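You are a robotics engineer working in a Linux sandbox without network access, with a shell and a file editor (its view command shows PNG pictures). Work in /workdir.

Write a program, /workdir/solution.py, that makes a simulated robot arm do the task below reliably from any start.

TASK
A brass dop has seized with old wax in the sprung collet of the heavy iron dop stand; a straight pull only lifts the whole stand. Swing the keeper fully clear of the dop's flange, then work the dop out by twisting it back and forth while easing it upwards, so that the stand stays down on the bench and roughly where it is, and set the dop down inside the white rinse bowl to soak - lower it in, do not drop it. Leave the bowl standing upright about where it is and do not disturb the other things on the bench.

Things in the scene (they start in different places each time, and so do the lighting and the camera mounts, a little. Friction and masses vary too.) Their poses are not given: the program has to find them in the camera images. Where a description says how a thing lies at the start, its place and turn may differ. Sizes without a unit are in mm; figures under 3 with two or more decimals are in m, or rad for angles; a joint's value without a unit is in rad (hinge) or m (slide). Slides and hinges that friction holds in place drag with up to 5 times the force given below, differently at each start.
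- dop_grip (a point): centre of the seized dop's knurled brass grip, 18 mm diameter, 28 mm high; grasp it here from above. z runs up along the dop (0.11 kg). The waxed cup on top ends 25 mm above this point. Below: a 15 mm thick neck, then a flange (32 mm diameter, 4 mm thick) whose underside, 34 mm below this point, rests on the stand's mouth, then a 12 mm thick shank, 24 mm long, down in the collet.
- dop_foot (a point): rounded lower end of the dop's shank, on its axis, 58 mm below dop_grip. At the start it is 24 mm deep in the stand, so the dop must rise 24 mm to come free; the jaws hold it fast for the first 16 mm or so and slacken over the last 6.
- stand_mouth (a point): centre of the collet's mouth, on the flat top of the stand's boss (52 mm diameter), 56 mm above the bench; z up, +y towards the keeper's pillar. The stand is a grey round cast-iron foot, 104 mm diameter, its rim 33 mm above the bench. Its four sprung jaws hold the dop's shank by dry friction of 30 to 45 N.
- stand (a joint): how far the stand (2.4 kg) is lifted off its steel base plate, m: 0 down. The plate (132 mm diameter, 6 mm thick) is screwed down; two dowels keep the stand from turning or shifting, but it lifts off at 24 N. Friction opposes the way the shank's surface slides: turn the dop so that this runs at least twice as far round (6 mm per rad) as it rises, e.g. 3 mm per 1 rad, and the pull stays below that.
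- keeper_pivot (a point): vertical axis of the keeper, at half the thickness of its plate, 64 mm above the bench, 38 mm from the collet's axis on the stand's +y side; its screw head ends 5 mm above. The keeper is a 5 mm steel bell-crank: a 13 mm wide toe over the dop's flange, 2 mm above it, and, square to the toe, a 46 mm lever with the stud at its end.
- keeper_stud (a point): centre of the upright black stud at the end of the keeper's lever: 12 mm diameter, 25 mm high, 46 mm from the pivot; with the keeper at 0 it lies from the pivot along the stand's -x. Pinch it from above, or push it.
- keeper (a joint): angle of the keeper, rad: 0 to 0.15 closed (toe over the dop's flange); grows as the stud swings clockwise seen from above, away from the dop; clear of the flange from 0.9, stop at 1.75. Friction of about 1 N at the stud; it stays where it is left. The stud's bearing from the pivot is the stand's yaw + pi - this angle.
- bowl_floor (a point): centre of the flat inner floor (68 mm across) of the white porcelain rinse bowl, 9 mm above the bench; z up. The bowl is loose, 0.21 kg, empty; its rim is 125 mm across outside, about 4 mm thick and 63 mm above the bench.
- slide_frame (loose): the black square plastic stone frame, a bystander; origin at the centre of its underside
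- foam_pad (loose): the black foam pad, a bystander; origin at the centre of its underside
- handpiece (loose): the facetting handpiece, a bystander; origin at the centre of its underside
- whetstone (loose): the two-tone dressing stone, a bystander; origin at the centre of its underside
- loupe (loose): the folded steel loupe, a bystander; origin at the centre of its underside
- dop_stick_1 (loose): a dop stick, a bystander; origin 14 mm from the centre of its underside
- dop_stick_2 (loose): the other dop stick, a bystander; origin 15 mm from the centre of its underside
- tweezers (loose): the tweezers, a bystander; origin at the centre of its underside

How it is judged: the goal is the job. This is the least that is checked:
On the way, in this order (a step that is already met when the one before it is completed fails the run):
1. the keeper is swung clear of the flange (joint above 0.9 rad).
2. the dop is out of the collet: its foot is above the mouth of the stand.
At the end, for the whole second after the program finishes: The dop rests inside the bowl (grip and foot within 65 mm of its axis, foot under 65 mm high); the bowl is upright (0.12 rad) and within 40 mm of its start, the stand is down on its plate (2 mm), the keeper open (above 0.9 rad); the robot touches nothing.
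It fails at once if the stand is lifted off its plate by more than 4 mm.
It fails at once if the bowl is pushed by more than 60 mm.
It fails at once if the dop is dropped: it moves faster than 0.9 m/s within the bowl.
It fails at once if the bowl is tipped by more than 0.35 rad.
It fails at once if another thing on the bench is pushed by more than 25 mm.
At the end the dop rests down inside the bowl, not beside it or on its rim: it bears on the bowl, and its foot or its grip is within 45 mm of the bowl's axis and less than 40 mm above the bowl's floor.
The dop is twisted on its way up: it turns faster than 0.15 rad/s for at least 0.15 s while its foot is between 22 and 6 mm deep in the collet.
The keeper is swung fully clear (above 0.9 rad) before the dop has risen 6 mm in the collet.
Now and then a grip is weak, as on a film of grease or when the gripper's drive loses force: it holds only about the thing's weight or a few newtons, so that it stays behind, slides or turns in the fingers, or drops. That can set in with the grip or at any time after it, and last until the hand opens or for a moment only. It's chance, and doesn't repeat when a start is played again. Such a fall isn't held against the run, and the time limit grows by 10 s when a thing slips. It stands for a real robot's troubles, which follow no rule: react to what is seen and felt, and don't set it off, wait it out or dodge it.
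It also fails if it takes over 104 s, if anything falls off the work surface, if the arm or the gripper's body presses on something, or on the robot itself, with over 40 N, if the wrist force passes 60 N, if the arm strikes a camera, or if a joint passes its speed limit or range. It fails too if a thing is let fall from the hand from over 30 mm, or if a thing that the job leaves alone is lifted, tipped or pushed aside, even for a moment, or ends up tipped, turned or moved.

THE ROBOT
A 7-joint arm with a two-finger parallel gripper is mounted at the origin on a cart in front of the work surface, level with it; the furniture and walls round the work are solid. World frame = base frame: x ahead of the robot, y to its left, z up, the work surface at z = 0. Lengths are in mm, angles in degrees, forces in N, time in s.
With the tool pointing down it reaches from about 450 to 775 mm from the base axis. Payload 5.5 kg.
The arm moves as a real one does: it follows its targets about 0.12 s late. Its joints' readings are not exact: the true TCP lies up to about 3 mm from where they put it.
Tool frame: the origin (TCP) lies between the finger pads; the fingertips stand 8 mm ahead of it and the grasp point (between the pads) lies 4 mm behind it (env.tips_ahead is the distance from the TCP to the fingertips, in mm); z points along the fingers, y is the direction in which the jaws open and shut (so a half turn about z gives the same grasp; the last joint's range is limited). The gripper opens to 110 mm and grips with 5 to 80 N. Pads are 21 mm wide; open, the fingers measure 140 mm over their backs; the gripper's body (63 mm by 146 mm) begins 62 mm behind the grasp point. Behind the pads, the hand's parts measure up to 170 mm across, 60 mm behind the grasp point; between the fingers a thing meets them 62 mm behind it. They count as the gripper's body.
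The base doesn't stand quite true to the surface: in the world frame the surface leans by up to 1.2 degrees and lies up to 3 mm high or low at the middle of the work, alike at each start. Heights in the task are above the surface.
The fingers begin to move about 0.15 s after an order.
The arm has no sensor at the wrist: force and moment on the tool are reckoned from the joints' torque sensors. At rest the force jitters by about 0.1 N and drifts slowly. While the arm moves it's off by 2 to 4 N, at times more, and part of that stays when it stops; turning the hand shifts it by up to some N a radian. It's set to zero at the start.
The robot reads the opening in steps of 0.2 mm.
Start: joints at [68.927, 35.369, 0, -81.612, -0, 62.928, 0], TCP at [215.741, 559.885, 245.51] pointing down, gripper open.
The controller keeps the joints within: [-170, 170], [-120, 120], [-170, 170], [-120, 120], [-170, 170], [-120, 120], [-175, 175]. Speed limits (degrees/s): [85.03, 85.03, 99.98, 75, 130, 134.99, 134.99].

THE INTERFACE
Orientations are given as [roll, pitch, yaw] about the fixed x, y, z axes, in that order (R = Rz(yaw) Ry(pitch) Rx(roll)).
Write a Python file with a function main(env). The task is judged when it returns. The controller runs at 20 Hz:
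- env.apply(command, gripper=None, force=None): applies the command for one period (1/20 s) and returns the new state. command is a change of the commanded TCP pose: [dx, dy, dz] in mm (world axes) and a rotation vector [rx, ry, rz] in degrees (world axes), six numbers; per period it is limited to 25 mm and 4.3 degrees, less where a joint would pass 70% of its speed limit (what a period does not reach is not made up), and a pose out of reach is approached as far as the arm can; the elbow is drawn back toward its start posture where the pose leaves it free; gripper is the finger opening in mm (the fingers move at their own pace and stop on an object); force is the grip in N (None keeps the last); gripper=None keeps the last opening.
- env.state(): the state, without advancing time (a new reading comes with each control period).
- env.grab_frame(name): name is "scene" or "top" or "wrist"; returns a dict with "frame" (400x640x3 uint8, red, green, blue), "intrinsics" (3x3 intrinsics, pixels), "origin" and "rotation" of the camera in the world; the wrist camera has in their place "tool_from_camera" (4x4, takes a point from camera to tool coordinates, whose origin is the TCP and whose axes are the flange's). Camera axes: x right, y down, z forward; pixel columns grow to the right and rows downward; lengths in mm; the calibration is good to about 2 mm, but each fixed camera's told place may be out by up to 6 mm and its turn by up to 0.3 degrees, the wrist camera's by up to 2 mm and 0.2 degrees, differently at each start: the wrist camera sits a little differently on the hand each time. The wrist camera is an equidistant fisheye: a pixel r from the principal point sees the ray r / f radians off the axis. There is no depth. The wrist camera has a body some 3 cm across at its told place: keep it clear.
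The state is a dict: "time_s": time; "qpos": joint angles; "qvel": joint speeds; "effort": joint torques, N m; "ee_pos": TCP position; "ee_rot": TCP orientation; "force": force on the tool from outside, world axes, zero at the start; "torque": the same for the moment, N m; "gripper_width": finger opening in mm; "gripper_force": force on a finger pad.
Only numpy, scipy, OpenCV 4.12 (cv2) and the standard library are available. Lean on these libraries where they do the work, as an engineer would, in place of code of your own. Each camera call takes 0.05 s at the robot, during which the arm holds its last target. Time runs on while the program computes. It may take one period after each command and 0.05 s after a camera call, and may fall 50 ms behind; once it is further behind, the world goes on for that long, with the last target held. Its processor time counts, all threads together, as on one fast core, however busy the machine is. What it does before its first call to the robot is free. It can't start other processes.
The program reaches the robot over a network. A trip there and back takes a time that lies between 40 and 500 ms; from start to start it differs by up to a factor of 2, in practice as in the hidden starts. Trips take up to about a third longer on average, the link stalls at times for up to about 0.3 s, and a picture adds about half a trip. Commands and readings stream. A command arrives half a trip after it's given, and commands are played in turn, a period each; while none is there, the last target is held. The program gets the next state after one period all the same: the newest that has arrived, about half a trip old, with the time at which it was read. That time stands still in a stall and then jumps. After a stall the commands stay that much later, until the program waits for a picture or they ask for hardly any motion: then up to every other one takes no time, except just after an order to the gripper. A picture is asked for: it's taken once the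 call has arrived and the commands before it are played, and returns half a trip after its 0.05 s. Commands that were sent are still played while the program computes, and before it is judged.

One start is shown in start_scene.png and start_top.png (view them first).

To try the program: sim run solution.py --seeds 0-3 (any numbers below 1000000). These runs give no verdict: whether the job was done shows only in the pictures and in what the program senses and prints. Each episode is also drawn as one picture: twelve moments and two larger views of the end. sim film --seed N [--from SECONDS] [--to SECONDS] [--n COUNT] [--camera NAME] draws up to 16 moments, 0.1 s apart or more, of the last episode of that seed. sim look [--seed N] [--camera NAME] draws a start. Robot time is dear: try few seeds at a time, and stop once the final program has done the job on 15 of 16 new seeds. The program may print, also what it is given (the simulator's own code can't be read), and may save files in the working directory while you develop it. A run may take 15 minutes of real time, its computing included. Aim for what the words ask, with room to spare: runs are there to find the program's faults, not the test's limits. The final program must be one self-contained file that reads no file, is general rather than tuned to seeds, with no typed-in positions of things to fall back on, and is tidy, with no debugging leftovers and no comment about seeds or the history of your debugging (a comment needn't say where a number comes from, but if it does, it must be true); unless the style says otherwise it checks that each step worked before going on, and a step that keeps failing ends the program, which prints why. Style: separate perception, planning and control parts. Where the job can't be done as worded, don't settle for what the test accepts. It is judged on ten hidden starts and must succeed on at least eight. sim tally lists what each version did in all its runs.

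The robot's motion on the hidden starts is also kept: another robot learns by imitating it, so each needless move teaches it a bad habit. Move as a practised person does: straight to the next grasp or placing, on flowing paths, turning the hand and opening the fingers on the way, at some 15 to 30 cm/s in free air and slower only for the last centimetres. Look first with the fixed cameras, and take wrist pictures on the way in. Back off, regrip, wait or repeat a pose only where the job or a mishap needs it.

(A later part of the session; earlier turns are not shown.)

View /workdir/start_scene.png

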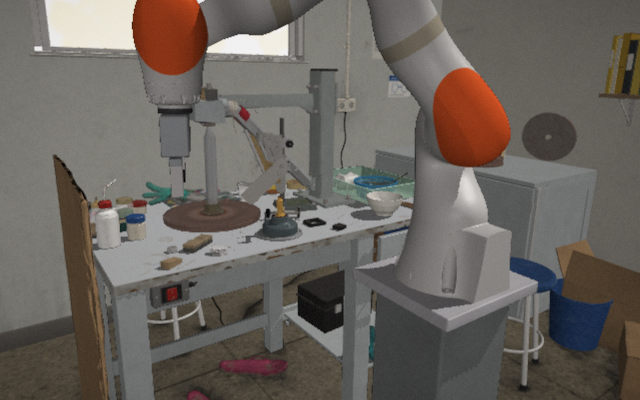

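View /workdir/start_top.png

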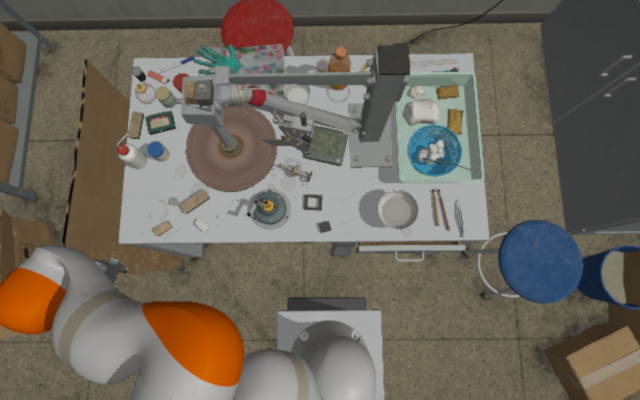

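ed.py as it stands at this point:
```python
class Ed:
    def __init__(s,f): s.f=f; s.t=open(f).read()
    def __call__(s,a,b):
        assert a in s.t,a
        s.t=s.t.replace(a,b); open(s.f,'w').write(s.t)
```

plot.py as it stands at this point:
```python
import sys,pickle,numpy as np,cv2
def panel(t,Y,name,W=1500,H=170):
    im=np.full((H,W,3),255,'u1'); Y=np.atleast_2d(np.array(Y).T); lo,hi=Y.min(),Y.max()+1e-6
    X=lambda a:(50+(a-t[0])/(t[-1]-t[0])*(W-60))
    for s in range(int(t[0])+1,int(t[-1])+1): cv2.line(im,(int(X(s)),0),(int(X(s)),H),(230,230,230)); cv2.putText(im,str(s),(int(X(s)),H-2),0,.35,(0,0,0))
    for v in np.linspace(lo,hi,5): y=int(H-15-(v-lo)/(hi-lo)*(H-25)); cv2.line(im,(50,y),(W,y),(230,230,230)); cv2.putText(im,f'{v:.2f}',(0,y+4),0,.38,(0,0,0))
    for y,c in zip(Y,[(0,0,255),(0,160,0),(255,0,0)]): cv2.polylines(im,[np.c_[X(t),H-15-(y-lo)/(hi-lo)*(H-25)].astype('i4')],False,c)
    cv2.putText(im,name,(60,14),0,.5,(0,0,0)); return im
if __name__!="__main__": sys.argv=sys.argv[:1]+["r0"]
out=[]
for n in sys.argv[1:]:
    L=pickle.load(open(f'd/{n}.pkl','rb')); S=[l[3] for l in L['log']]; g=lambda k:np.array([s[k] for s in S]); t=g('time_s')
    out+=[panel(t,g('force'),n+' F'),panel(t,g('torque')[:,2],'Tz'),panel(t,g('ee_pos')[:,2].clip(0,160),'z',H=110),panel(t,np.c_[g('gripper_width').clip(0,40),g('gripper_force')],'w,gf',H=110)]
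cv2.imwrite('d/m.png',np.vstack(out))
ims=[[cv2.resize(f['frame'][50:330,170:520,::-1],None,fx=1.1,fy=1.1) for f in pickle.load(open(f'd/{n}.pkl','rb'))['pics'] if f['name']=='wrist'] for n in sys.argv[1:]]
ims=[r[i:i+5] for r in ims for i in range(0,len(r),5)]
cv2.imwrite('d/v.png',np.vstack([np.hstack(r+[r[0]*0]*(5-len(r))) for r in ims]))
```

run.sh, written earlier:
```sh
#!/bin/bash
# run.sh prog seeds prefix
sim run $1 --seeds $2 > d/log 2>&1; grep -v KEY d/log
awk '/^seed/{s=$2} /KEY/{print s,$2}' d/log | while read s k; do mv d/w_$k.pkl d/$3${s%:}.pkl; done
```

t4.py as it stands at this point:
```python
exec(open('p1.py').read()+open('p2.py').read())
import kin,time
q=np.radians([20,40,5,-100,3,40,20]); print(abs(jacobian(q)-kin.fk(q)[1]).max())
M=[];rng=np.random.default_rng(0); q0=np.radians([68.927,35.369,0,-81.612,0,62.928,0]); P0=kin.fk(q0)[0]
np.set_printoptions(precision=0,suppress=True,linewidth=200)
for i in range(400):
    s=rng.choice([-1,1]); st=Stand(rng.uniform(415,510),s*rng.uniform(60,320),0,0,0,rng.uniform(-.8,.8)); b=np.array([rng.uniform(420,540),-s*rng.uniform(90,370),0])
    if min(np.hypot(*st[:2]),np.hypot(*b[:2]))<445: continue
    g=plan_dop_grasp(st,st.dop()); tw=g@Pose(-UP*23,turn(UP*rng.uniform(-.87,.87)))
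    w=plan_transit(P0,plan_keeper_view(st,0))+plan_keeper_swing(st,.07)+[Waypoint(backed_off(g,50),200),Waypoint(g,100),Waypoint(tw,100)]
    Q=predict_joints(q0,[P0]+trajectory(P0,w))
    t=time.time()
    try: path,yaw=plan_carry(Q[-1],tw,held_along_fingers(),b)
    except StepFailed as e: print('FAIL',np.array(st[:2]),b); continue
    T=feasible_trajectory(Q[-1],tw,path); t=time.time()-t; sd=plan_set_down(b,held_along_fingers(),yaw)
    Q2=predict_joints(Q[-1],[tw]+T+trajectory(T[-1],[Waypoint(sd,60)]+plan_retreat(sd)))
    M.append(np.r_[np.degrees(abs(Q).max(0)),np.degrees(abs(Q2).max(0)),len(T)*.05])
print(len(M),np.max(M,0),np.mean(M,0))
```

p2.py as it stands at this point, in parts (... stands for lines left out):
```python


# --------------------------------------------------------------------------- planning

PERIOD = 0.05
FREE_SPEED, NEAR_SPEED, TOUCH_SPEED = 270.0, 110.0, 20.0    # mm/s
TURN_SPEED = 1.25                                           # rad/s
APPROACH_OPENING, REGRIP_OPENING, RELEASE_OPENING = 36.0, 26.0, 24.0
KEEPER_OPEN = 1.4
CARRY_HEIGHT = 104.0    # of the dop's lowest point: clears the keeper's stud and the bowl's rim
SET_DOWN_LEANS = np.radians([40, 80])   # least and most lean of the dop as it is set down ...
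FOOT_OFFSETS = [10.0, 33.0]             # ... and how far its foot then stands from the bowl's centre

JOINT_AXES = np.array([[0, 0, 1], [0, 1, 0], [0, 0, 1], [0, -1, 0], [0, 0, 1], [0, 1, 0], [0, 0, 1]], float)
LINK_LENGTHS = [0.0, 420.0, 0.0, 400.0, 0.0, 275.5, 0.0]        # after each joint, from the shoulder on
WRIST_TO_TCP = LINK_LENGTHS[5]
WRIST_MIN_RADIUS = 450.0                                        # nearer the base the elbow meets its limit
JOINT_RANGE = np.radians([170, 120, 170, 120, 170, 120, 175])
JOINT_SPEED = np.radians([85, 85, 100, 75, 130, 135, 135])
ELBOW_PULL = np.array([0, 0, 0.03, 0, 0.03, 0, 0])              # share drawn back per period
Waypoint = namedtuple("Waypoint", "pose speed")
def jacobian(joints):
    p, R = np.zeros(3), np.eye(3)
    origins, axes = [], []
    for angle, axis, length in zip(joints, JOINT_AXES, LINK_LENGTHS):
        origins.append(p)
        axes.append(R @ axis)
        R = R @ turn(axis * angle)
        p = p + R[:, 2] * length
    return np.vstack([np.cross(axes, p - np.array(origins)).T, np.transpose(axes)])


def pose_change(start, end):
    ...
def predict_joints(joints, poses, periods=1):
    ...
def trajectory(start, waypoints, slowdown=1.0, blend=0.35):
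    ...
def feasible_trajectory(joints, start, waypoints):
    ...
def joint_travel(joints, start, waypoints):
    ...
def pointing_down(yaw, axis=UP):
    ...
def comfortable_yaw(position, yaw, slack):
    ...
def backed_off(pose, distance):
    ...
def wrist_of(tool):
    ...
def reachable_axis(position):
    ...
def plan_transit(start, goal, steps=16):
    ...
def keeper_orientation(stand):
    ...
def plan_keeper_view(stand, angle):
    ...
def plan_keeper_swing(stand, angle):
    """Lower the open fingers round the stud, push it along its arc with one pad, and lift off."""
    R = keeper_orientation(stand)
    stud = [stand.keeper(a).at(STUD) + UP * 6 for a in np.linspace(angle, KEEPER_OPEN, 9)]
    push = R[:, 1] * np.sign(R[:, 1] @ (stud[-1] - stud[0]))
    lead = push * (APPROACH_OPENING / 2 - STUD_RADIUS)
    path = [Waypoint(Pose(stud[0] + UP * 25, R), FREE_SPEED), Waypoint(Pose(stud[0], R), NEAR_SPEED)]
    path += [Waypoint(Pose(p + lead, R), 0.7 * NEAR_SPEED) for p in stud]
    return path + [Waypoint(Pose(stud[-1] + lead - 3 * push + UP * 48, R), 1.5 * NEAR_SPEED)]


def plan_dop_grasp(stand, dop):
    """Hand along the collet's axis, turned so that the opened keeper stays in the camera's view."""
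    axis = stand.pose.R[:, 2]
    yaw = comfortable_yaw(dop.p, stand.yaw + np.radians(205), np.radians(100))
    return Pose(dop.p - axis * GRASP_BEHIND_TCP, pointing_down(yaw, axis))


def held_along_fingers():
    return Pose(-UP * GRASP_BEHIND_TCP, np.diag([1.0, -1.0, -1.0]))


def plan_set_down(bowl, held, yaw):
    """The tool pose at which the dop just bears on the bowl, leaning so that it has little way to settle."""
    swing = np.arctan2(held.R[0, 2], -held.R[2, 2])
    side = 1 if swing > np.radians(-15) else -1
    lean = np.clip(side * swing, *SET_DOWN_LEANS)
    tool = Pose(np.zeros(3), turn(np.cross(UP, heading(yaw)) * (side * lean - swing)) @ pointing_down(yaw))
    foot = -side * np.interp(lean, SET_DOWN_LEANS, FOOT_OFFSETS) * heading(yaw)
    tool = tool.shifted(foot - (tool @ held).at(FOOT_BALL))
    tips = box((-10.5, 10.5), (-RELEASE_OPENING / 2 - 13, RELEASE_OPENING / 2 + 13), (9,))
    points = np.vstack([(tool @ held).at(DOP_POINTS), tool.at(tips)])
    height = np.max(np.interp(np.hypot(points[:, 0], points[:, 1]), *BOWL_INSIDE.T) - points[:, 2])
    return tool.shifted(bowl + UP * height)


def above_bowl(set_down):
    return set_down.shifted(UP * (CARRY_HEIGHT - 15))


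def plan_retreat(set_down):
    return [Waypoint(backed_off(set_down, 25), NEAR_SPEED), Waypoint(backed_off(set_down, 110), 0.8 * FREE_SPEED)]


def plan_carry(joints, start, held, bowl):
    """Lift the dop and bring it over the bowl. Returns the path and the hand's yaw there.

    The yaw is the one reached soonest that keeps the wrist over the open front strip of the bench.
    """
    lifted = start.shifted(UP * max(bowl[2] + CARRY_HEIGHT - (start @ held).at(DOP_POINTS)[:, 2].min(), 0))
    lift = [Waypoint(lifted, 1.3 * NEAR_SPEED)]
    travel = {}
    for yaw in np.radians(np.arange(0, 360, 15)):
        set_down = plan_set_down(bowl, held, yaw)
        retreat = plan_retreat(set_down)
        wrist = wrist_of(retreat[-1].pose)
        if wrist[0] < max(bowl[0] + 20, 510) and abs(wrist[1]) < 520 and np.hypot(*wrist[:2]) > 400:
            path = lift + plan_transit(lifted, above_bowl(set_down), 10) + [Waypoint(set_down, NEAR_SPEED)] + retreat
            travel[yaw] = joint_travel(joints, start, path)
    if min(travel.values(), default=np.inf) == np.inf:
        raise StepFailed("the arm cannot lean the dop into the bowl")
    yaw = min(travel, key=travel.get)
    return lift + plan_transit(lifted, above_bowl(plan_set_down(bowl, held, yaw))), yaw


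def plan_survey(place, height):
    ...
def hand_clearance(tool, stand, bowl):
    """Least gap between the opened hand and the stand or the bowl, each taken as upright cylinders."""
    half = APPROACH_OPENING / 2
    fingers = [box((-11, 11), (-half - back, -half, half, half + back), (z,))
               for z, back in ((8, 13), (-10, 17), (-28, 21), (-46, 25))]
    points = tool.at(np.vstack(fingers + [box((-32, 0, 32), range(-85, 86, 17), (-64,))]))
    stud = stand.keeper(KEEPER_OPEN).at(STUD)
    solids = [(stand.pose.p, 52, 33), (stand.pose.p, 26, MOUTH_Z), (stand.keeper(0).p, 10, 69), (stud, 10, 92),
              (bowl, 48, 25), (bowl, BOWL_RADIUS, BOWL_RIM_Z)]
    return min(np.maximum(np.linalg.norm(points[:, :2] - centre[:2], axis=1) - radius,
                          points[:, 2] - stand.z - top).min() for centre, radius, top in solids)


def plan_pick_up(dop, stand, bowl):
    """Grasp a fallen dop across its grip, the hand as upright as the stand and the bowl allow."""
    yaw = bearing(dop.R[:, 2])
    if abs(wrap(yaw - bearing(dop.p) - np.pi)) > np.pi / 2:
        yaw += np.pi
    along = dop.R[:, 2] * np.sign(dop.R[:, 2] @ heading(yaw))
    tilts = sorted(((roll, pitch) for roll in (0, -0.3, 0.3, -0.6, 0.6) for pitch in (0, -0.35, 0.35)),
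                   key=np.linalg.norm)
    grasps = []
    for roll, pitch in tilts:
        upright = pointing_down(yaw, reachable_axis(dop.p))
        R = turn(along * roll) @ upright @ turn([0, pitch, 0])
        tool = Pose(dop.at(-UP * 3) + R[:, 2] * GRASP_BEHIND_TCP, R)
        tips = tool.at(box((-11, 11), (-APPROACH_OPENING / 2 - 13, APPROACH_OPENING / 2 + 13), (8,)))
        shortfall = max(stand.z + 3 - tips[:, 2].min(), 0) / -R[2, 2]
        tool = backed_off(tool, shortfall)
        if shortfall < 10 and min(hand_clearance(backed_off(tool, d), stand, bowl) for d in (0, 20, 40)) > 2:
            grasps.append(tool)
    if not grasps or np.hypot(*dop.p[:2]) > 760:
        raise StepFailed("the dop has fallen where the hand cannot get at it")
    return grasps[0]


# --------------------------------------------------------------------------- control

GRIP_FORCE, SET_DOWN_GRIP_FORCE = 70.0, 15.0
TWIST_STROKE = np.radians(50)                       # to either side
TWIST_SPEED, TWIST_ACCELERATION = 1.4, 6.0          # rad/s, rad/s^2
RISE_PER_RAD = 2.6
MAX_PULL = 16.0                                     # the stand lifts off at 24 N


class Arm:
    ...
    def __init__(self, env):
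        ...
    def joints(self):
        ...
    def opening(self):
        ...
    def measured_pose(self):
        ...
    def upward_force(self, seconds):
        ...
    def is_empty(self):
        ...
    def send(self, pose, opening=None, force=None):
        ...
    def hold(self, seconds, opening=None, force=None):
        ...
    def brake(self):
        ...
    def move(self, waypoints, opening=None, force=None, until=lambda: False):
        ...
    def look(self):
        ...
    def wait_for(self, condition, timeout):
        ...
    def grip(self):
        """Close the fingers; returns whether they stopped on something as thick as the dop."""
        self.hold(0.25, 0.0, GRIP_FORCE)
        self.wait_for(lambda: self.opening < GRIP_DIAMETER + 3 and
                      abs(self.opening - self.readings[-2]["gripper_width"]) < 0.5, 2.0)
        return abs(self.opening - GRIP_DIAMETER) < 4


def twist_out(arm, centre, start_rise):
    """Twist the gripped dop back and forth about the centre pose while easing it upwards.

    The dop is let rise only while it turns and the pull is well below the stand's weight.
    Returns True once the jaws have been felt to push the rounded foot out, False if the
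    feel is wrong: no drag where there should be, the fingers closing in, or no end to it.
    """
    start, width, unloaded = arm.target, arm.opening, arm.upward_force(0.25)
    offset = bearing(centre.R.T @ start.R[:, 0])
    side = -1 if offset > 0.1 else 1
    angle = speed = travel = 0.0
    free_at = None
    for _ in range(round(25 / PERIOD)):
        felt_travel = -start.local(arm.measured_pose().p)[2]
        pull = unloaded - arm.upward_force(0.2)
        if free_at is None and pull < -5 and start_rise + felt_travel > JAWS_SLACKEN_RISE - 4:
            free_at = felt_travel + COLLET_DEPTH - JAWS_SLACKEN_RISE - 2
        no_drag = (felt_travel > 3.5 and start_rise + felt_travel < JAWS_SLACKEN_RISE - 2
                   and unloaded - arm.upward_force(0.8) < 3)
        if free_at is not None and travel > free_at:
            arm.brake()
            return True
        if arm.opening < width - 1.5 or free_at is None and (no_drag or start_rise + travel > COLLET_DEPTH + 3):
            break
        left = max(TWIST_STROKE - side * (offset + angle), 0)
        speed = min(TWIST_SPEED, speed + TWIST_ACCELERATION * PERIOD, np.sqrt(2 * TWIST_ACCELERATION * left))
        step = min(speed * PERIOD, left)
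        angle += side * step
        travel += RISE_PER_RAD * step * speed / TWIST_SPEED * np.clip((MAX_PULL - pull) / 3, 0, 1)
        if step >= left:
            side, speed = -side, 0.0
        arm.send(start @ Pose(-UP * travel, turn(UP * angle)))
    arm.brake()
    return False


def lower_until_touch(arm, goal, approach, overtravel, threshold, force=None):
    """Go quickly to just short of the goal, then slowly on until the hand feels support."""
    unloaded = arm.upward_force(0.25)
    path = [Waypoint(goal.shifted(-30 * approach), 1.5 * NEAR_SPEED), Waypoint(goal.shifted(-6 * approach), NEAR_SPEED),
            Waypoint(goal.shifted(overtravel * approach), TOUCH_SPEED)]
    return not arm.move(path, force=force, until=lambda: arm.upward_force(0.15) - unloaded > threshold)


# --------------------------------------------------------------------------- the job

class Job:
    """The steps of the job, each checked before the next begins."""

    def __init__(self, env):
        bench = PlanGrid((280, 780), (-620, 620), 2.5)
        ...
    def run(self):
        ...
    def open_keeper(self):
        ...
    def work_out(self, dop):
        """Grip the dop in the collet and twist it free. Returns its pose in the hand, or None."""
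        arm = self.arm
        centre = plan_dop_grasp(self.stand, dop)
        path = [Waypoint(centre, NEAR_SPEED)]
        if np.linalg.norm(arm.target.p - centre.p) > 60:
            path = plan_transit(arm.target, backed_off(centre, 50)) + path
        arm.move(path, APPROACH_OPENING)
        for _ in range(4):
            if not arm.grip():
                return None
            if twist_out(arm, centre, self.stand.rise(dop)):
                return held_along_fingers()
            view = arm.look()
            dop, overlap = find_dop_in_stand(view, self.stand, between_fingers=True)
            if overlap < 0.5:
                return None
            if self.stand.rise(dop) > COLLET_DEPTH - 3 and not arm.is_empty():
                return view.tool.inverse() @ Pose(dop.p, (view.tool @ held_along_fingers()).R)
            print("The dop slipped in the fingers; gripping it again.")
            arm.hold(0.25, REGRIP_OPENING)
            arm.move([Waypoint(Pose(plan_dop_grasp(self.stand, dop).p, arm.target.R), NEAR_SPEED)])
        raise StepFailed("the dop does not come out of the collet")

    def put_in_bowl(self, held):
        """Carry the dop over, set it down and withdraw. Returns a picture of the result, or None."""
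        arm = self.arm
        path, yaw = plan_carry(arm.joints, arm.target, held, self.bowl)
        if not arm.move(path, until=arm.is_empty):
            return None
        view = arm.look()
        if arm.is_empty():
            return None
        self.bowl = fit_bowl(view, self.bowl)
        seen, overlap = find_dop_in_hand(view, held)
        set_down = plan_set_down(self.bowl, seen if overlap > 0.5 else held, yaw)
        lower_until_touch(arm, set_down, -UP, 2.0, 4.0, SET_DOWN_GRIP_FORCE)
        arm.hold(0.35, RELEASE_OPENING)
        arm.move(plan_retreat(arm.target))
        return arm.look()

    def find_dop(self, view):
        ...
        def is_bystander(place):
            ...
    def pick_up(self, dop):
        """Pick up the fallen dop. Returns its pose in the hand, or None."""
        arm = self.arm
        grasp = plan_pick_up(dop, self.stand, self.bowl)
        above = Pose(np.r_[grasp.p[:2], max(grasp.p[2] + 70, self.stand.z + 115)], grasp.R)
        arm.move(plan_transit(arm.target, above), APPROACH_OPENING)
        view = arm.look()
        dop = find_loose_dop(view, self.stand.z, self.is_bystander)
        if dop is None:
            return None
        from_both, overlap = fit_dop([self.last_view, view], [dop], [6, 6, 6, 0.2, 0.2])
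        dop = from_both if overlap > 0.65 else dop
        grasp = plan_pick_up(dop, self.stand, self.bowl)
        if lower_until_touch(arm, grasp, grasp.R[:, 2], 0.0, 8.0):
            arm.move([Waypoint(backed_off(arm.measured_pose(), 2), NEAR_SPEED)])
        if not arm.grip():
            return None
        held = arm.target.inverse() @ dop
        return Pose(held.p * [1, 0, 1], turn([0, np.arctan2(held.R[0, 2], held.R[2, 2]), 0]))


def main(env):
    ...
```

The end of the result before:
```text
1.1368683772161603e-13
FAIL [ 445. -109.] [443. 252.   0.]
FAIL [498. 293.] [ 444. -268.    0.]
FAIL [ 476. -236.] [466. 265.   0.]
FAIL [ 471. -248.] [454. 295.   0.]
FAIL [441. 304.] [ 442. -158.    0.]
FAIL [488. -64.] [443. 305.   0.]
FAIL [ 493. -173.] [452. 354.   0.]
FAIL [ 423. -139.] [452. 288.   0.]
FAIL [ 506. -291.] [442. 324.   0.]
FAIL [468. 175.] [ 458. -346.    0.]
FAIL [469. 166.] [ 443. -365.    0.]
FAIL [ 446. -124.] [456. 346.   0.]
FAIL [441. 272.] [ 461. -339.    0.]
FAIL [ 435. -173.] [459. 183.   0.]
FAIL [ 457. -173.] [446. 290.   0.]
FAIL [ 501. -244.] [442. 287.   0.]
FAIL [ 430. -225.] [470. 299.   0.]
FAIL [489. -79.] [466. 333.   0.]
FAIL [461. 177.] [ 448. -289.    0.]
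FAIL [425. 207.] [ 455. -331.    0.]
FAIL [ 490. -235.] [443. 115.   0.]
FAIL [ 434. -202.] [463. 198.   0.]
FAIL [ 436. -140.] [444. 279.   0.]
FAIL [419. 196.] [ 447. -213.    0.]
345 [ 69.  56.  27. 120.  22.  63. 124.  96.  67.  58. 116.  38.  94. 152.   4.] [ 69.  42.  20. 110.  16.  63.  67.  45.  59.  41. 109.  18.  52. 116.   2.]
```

```bash
cd /workdir; python3 - <<'E'
from ed import Ed
r=Ed('p2.py')
r("[Waypoint(set_down, NEAR_SPEED)] + retreat\n","[Waypoint(set_down, NEAR_SPEED)] + retreat\n")
r('''    path = predict_joints(joints, [start] + [w.pose for w in waypoints], periods=2)
''','''    path = predict_joints(joints, [start] + trajectory(start, waypoints)[::2], periods=2)
''')
E
python3 t4.py | tail -30
```

```text
1.1368683772161603e-13
FAIL [ 445. -109.] [443. 252.   0.]
FAIL [488. -64.] [443. 305.   0.]
FAIL [ 457. -173.] [446. 290.   0.]
366 [ 69.  56.  27. 120.  22.  63. 124.  96.  66.  58. 117.  38.  94. 152.   5.] [ 69.  42.  20. 110.  16.  63.  67.  41.  59.  44. 111.  17.  49. 111.   2.]
```

```bash
cd /workdir; cat > t5.py <<'E'
s=open('t4.py').read().replace("print('FAIL',np.array(st[:2]),b); continue","print('FAIL',np.array(st[:2]),b,np.degrees(Q[-1]),np.degrees(bearing(tw.R[:,0]))); print(np.array(D)); continue").replace("    t=time.time()\n","    t=time.time(); D=[]\n").replace("rng=np","""
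def joint_travel(j,s,w,f=joint_travel):
    D.append(np.r_[np.degrees(bearing(w[-1].pose.R[:,0])),np.degrees(abs(predict_joints(j,[s]+trajectory(s,w))).max(0))]); return f(j,s,w)
rng=np""").replace("M=[];","M=[]")
exec(s)
E
python3 t5.py
```

```text
1.1368683772161603e-13
FAIL [ 445. -109.] [443. 252.   0.] [ -15.   32.    1. -114.   -1.   34.  -43.] -149.3766227917
[[105.  79.  63.  44. 120.  13.  74. 130.]
 [120.  88.  62.  50. 119.  11.  60. 122.]
 [135.  98.  62.  55. 117.   8.  45. 111.]
 [150. 109.  62.  60. 120.   6.  39.  95.]
 [-90.  40.  57.  47. 118.  22.  40. 108.]]
FAIL [488. -64.] [443. 305.   0.] [ -11.   35.    4. -108.   -4.   37.  -37.] -147.06467295021454
[[135.  95.  62.  50. 117.  12.  51. 115.]
 [150. 106.  63.  56. 117.   8.  42. 102.]
 [165. 113.  61.  60. 122.   8.  42.  82.]
 [-90.  35.  59.  50. 117.  17.  42. 100.]]
FAIL [ 457. -173.] [446. 290.   0.] [ -30.   35.   11. -108.  -10.   37.  -34.] -159.17054703468418
[[135.  93.  60.  46. 117.  17.  50. 117.]
 [150. 105.  61.  54. 117.  13.  42. 104.]
 [165. 113.  61.  59. 123.  10.  42.  82.]
 [-90.  38.  59.  51. 117.  11.  42.  98.]]
366 [ 69.  56.  27. 120.  22.  63. 124.  96.  66.  58. 117.  38.  94. 152.   5.] [ 69.  42.  20. 110.  16.  63.  67.  41.  59.  44. 111.  17.  49. 111.   2.]
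```

```bash
cd /workdir; python3 - <<'E'
from ed import Ed
r=Ed('p2.py')
r('''    """Seconds the busiest joint needs for this path at full speed; infinite if one nears its limit."""''','''    """Cost of a path: the seconds its busiest joint needs, more if one nears its limit, infinite beyond."""''')
r('''    if np.any(np.abs(path) > JOINT_RANGE - np.radians(2)):
        return np.inf
    return np.max(np.abs(np.diff(path, axis=0)).sum(axis=0) / JOINT_SPEED)
''','''    room = np.min(JOINT_RANGE - np.abs(path))
    seconds = np.max(np.abs(np.diff(path, axis=0)).sum(axis=0) / JOINT_SPEED)
    return seconds + 15 * max(0.07 - room, 0) if room > 0 else np.inf
''')
r("max(bowl[0] + 20, 510)","max(bowl[0] + 20, 530)")
r("stand.keeper(0.2).at(STUD)","stand.keeper(0).at(STUD)")
E
python3 t4.py | tail -3; cat p1.py p2.py rec.py > dev.py; ./run.sh dev.py 0-3 r; python3 plot.py r0 r1 r2 r3
```

View /workdir/d/v.png

View /workdir/d/m.png

```text
1.1368683772161603e-13
369 [ 69.  56.  27. 121.  22.  63. 124.  83.  66.  58. 116.  38.  94. 152.   3.] [ 69.  42.  20. 110.  16.  63.  67.  40.  59.  43. 110.  17.  51. 113.   2.]
seed 0: ran (22.85 s, 0.12 s of it while the program computed)
  peaks (forces smoothed over 0.04 s; joint_speed as a share of its limit): {'wrist_N': 15.34, 'joint_speed': 0.58}
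  printed:
    2.8 fit_stand [440.6  253.77  -2.64   0.06  -0.08 -15.59] 0.06
    6.0 fit_stand [440.55 254.2   -2.07   0.2   -0.07 -15.33] 0.06 1.33
    15.3 twist_out True
    15.3 plan_carry path 4.97
    18.6 fit_bowl [ 450.01 -141.89   -3.81]
    18.6 find_dop_in_hand P[ 0.1 -0.2 -4.4] z[-0.01 -0.   -1.  ] 0.82
    19.8 lower_until_touch True
    21.5 find_dop_in_stand P[440.4 253.7 129.9] z[-0. -0.  1.] 0.0
    21.5 find_loose_dop P[ 455.4 -154.2   11.9] z[ 0.26 -0.93  0.25]
    The dop lies in the rinse bowl.
seed 1: ran (24.15 s, 0.21 s of it while the program computed)
  peaks (forces smoothed over 0.04 s; joint_speed as a share of its limit): {'wrist_N': 16.19, 'joint_speed': 0.5}
  printed:
    4.3 fit_stand [ 444.65 -224.01   -0.58   -0.15    0.07   35.3 ] 0.11
    7.7 fit_stand [ 444.68 -223.68   -0.93   -0.04    0.1    35.72] 0.11 1.35
    17.1 twist_out True
    17.1 plan_carry path 4.71
    19.7 fit_bowl [470.27 178.35  -1.31]
    19.7 find_dop_in_hand P[ 0.  -0.3 -4.3] z[-0.01 -0.   -1.  ] 0.83
    21.0 lower_until_touch False
    22.7 find_dop_in_stand P[ 444.9 -223.6  131.1] z[0. 0. 1.] 0.0
    22.7 find_loose_dop P[468.5 161.5  13.4] z[-0.05 -0.96  0.26]
    The dop lies in the rinse bowl.
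seed 2: ran (23.12 s, 0.22 s of it while the program computed)
  peaks (forces smoothed over 0.04 s; joint_speed as a share of its limit): {'wrist_N': 20.78, 'joint_speed': 0.57}
  printed:
    3.0 fit_stand [443.07 181.28  -2.45  -0.12   0.06 -33.61] 0.09
    6.4 fit_stand [443.23 181.35  -2.55  -0.14  -0.03 -33.54] 0.09 1.32
    15.8 twist_out True
    15.8 plan_carry path 1.57
    18.6 fit_bowl [479.9  -94.92  -1.77]
    18.6 find_dop_in_hand P[ 0.1 -0.4 -4.9] z[-0.01  0.   -1.  ] 0.83
    19.9 lower_until_touch False
    21.6 find_dop_in_stand P[443.1 181.7 129.4] z[-0.  0.  1.] 0.0
    21.6 find_loose_dop P[477.1 -80.   11.1] z[-0.02  0.96  0.28]
    The dop lies in the rinse bowl.
seed 3: ran (23.27 s, 0.28 s of it while the program computed)
  peaks (forces smoothed over 0.04 s; joint_speed as a share of its limit): {'wrist_N': 15.64, 'joint_speed': 0.51}
  printed:
    4.0 fit_stand [ 483.57 -145.15   -0.84   -0.11    0.02    5.99] 0.09
    7.3 fit_stand [ 483.51 -144.5    -1.28   -0.     -0.04    6.41] 0.09 1.34
    16.8 twist_out True
    16.8 plan_carry path 4.71
    18.7 fit_bowl [528.32 116.81  -1.3 ]
    18.7 find_dop_in_hand P[ 0.  -0.3 -4.4] z[-0.01 -0.01 -1.  ] 0.84
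    20.0 lower_until_touch False
    21.8 find_dop_in_stand P[ 483.4 -144.5  130.7] z[-0.  0.  1.] 0.0
    21.8 find_loose_dop P[532.2 100.6  12.9] z[ 0.07 -0.97  0.25]
    The dop lies in the rinse bowl.
seed 0 drawn, picture: /workdir/pics/film_29_0.png
seed 1 drawn, picture: /workdir/pics/film_29_1.png
seed 2 drawn, picture: /workdir/pics/film_29_2.png
seed 3 drawn, picture: /workdir/pics/film_29_3.png
4 run
```

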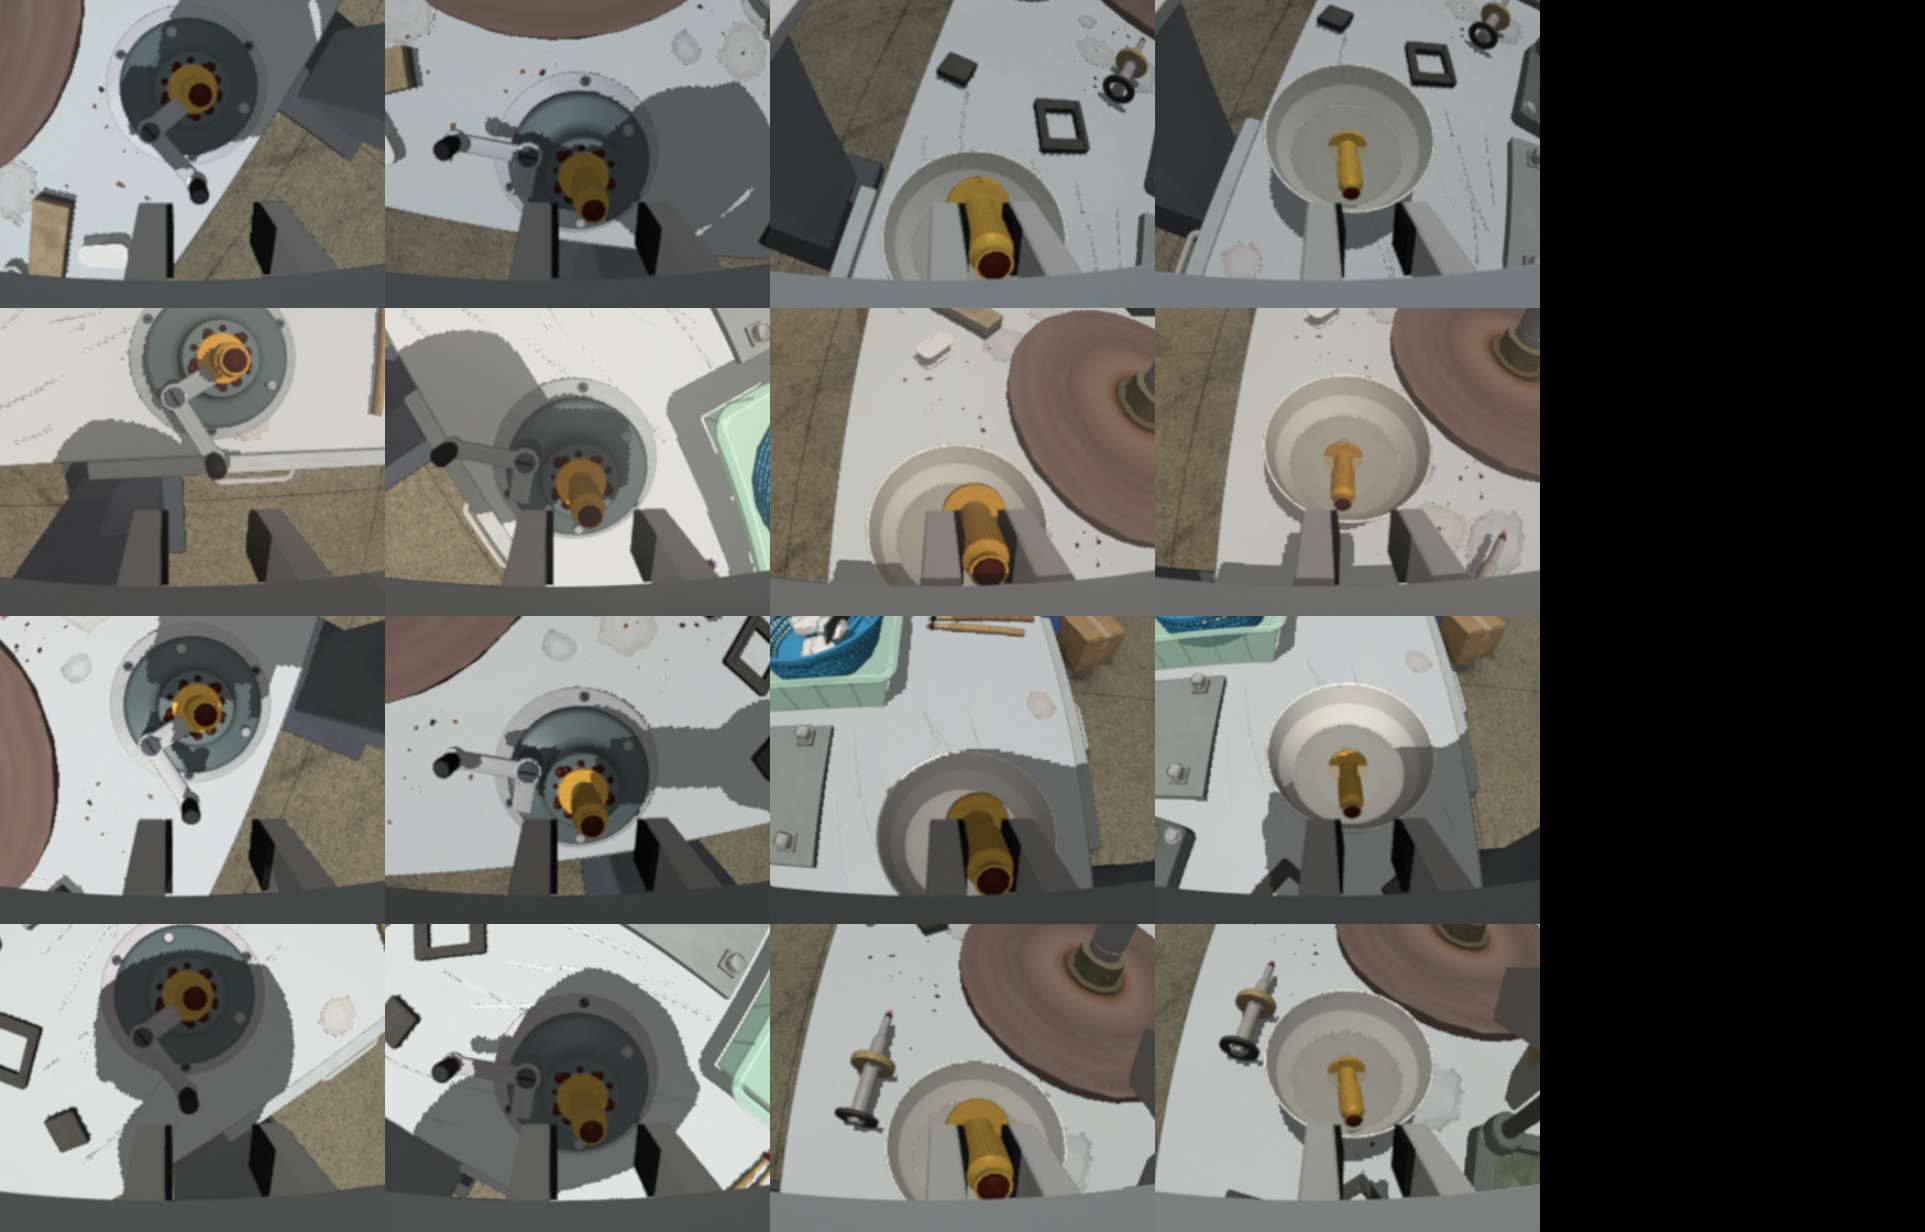

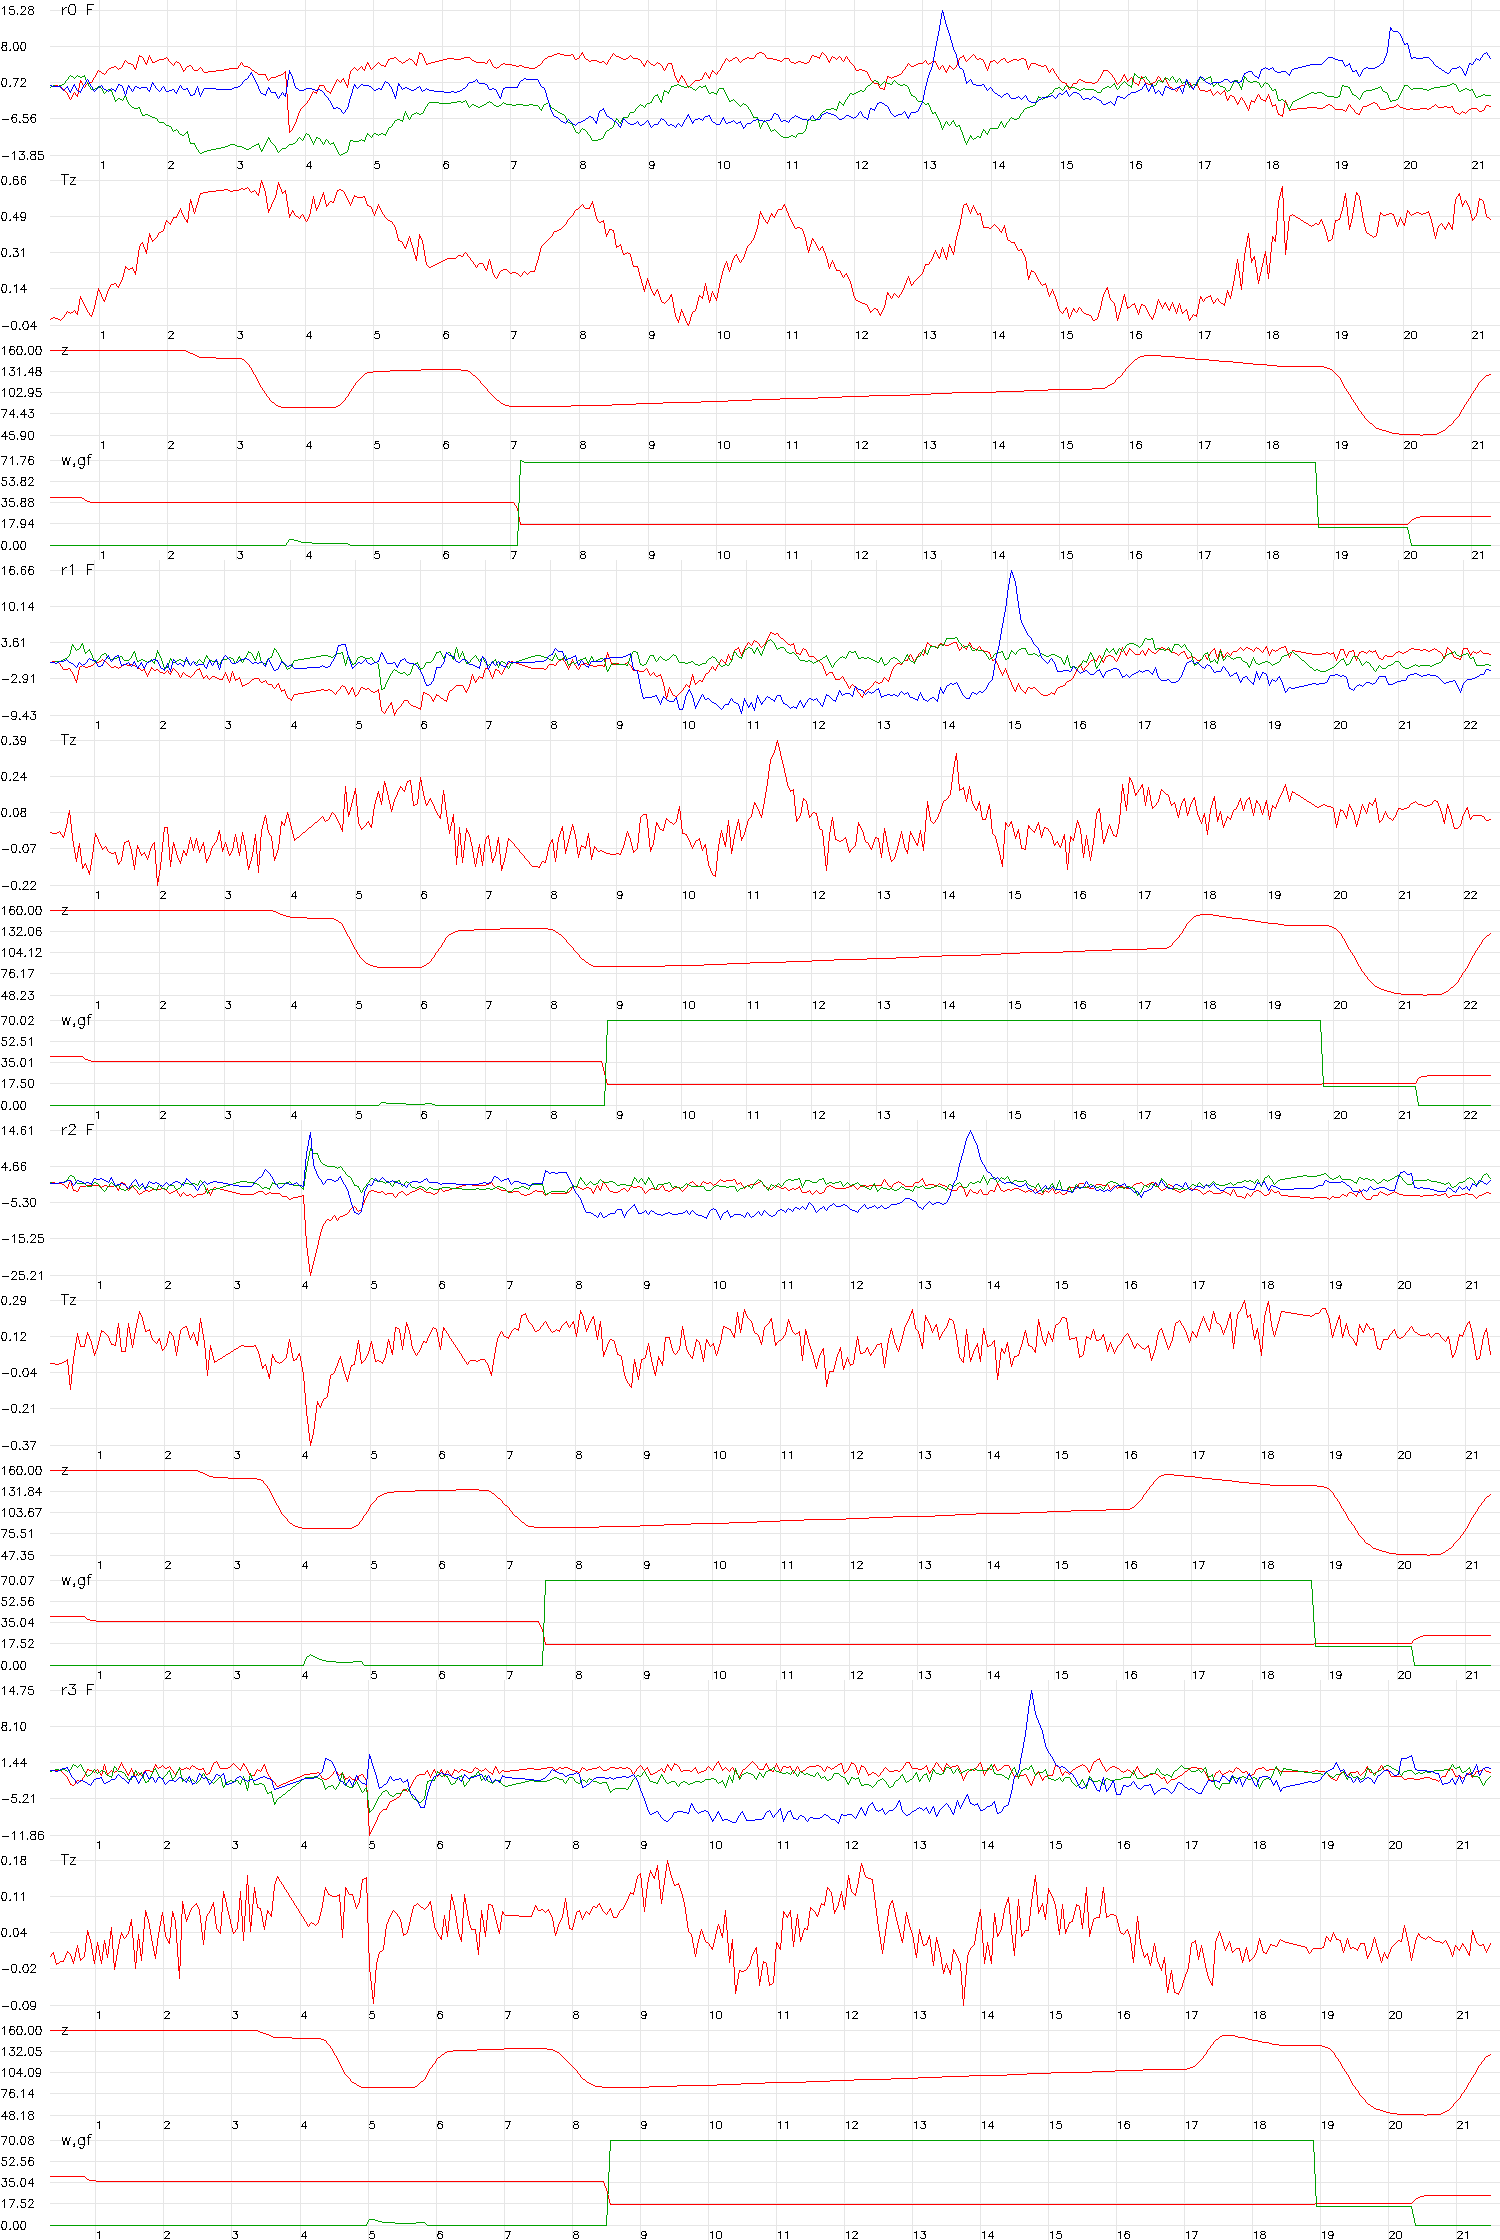

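```bash
cd /workdir; python3 - <<'E'
from ed import Ed
r=Ed('p2.py')
def between(a,b): return r.t[r.t.index(a):r.t.index(b)]
r(between('SET_DOWN_LEANS =','JOINT_AXES'),'''TOUCH_LEAN, LYING_LEAN = np.radians([24, 82])   # of the dop as it meets the bowl, and as it is let go

''')
r("FREE_SPEED, NEAR_SPEED, TOUCH_SPEED = 270.0, 110.0, 20.0 ","FREE_SPEED, NEAR_SPEED, TOUCH_SPEED = 270.0, 110.0, 45.0 ")
r(between("    path = [Waypoint(Pose(stud[0] + UP * 25","def plan_dop_grasp"),'''    behind, past = stud[0] + lead - 6 * push, stud[-1] + lead - 5 * push
    path = [Waypoint(Pose(behind + UP * 25, R), FREE_SPEED), Waypoint(Pose(behind, R), NEAR_SPEED),
            Waypoint(Pose(stud[0] + lead + push, R), 0.6 * TOUCH_SPEED)]
    path += [Waypoint(Pose(p + lead, R), 1.3 * TOUCH_SPEED) for p in stud[1:]]
    return path + [Waypoint(Pose(past + UP * 4, R), TOUCH_SPEED), Waypoint(Pose(past + UP * 48, R), 1.5 * NEAR_SPEED)]


''')
r("KEEPER_OPEN = 1.4","KEEPER_OPEN = 1.45")
r(between("def plan_set_down","def plan_retreat"),'''def finger_points(opening):
    """Corners of the tapering fingers at several levels, in the tool frame."""
    half = opening / 2
    return np.vstack([box((-10.5, 10.5), (-half - back, -half, half, half + back), (z,))
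                      for z, back in zip(np.linspace(8, -46, 10), np.linspace(13, 25, 10))])


def fits_in_bowl(tool, bowl):
    points = tool.at(finger_points(RELEASE_OPENING)) - bowl
    points = points[points[:, 2] < BOWL_RIM_Z + 2]
    wall = np.interp(points[:, 2], BOWL_INSIDE[:, 1], BOWL_INSIDE[:, 0])
    return np.all((np.hypot(points[:, 0], points[:, 1]) < wall - 1) & (points[:, 2] > BOWL_INSIDE[0, 1] + 3))


def plan_lay_down(bowl, held, yaw):
    """Tool poses that stand the dop's foot in the bowl and then lay it over, as far as the fingers fit.

    The hand keeps its orientation: the bowl bears the dop, which swivels between the pads.
    """
    swing = np.arctan2(held.R[0, 2], -held.R[2, 2])
    side = 1 if swing > np.radians(-10) else -1
    first = np.clip(side * swing, TOUCH_LEAN, LYING_LEAN)
    across = np.cross(UP, heading(yaw))
    R = turn(across * (side * first - swing)) @ pointing_down(yaw)
    swivel = UP * held.local(-UP * GRASP_BEHIND_TCP)[2]
    poses = []
    for lean in np.linspace(first, LYING_LEAN, 1 + int((LYING_LEAN - first) / 0.12)):
        tilt = turn(across * side * lean)
        foot = -side * np.interp(lean, np.radians([60, 82]), [29, 34]) * heading(yaw)
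        dop = Pose(foot - tilt @ FOOT_BALL, tilt)
        points = dop.at(DOP_POINTS)
        height = np.max(np.interp(np.hypot(points[:, 0], points[:, 1]), *BOWL_INSIDE.T) - points[:, 2])
        tool = Pose(bowl + UP * height + dop.at(swivel) - R @ held.at(swivel), R)
        if poses and not fits_in_bowl(tool, bowl):
            break
        poses.append(tool)
    return poses


def above_bowl(touch):
    return touch.shifted(UP * (CARRY_HEIGHT - 15))


''')
r(between("def plan_retreat","def plan_carry"),'''def plan_retreat(release):
    return [Waypoint(backed_off(release, 30), NEAR_SPEED), Waypoint(backed_off(release, 120), 0.8 * FREE_SPEED)]


''')
r('''        set_down = plan_set_down(bowl, held, yaw)
        retreat = plan_retreat(set_down)
''','''        laying = plan_lay_down(bowl, held, yaw)
        retreat = plan_retreat(laying[-1])
''')
r("plan_transit(lifted, above_bowl(set_down), 10) + [Waypoint(set_down, NEAR_SPEED)] + retreat","plan_transit(lifted, above_bowl(laying[0])) + [Waypoint(laying[-1], FREE_SPEED)] + retreat")
r("above_bowl(plan_set_down(bowl, held, yaw))), yaw","above_bowl(plan_lay_down(bowl, held, yaw)[0])), yaw")
r("np.arange(0, 360, 15)","np.arange(0, 360, 20)")
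r(between("    half = APPROACH_OPENING / 2\n","    stud = stand.keeper(KEEPER_OPEN)"),'''    points = tool.at(np.vstack([finger_points(APPROACH_OPENING), box((-32, 0, 32), range(-85, 86, 17), (-64,))]))
''')
r('''        tips = tool.at(box((-11, 11), (-APPROACH_OPENING / 2 - 13, APPROACH_OPENING / 2 + 13), (8,)))
        shortfall = max(stand.z + 3 - tips[:, 2].min(), 0) / -R[2, 2]
''','''        shortfall = max(stand.z + 3 - tool.at(finger_points(APPROACH_OPENING))[:, 2].min(), 0) / -R[2, 2]
''')
r("GRIP_FORCE, SET_DOWN_GRIP_FORCE = 70.0, 15.0","GRIP_FORCE, SWIVEL_GRIP_FORCE = 70.0, 5.0")
r(between("def lower_until_touch","# --------------------------------------------------------------------------- the job"),'''def lay_down(arm, laying):
    """Lower the dop onto its foot, ease the grip and lay it over; stops short if it jams."""
    unloaded, touch = arm.upward_force(0.1), laying[0]
    path = [Waypoint(touch.shifted(UP * 30), 0.8 * FREE_SPEED), Waypoint(touch.shifted(UP * 6), NEAR_SPEED)]
    path += [Waypoint(pose, TOUCH_SPEED) for pose in laying]
    for pose in feasible_trajectory(arm.joints, arm.target, path):
        arm.send(pose, force=SWIVEL_GRIP_FORCE if pose.p[2] < touch.p[2] + 14 else None)
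        if arm.upward_force(0.15) - unloaded > 14:
            arm.brake()
            return


def reach_for(arm, grasp):
    """Move in along the fingers; if they meet something first, ease off it."""
    unloaded = arm.upward_force(0.1)
    path = [Waypoint(backed_off(grasp, 25), NEAR_SPEED), Waypoint(grasp, 0.6 * TOUCH_SPEED)]
    if not arm.move(path, until=lambda: arm.upward_force(0.1) - unloaded > 8):
        arm.move([Waypoint(backed_off(arm.measured_pose(), 2), NEAR_SPEED)])


''')
r('''        set_down = plan_set_down(self.bowl, seen if overlap > 0.5 else held, yaw)
        lower_until_touch(arm, set_down, -UP, 2.0, 4.0, SET_DOWN_GRIP_FORCE)
''','''        lay_down(arm, plan_lay_down(self.bowl, seen if overlap > 0.5 else held, yaw))
''')
r('''        grasp = plan_pick_up(dop, self.stand, self.bowl)
        if lower_until_touch(arm, grasp, grasp.R[:, 2], 0.0, 8.0):
            arm.move([Waypoint(backed_off(arm.measured_pose(), 2), NEAR_SPEED)])
''','''        reach_for(arm, plan_pick_up(dop, self.stand, self.bowl))
''')
r("def twist_out(arm, centre, start_rise):","def twist_out(arm, centre, start_rise, unloaded):")
r("start, width, unloaded = arm.target, arm.opening, arm.upward_force(0.25)","start, width = arm.target, arm.opening")
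r("        travel += RISE_PER_RAD * step","        rise_per_rad = RISE_PER_RAD if free_at is None else 3 * RISE_PER_RAD\n        travel += rise_per_rad * step")
r("self.stand.rise(dop)):","self.stand.rise(dop), unloaded):")
r("        centre = plan_dop_grasp(self.stand, dop)\n","        centre, unloaded = plan_dop_grasp(self.stand, dop), arm.upward_force(PERIOD)\n")
r=Ed('rec.py'); r('lower_until_touch','lay_down')
r=Ed('t4.py'); r("sd=plan_set_down(b,held_along_fingers(),yaw)","sd=plan_lay_down(b,held_along_fingers(),yaw)[-1]")
r.t+='''
for h in held_along_fingers(),held_along_fingers()@Pose(-UP*12,np.eye(3)),Pose(-UP*4,turn([0,1.43,0])),Pose(-UP*4,turn([0,-1.43,0])):
  print([(p.p[[0,2]].round(1).tolist(),fits_in_bowl(p,np.zeros(3)).item()) for p in plan_lay_down(np.zeros(3),h,0)])
'''
r('range(400)','range(200)')
E
python3 t4.py | tail -7
```

```text
1.1368683772161603e-13
184 [ 69.  56.  27. 120.  22.  63. 123.  63.  61.  44. 116.  20.  78. 156.   3.] [ 69.  42.  20. 110.  16.  63.  68.  29.  51.  31. 110.  12.  47.  96.   2.]
[([-9.5, 58.8], True), ([-3.7, 55.8], True), ([1.7, 52.0], True), ([6.6, 47.5], True), ([10.9, 42.6], True), ([14.5, 37.1], True), ([15.7, 33.1], True), ([16.2, 29.7], True)]
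[([-4.6, 69.7], True), ([2.6, 66.1], True), ([9.2, 61.4], True), ([15.2, 55.8], True), ([20.5, 49.8], True), ([24.9, 43.1], True)]
[([18.6, 25.7], True)]
[([-18.6, 25.7], True)]
```

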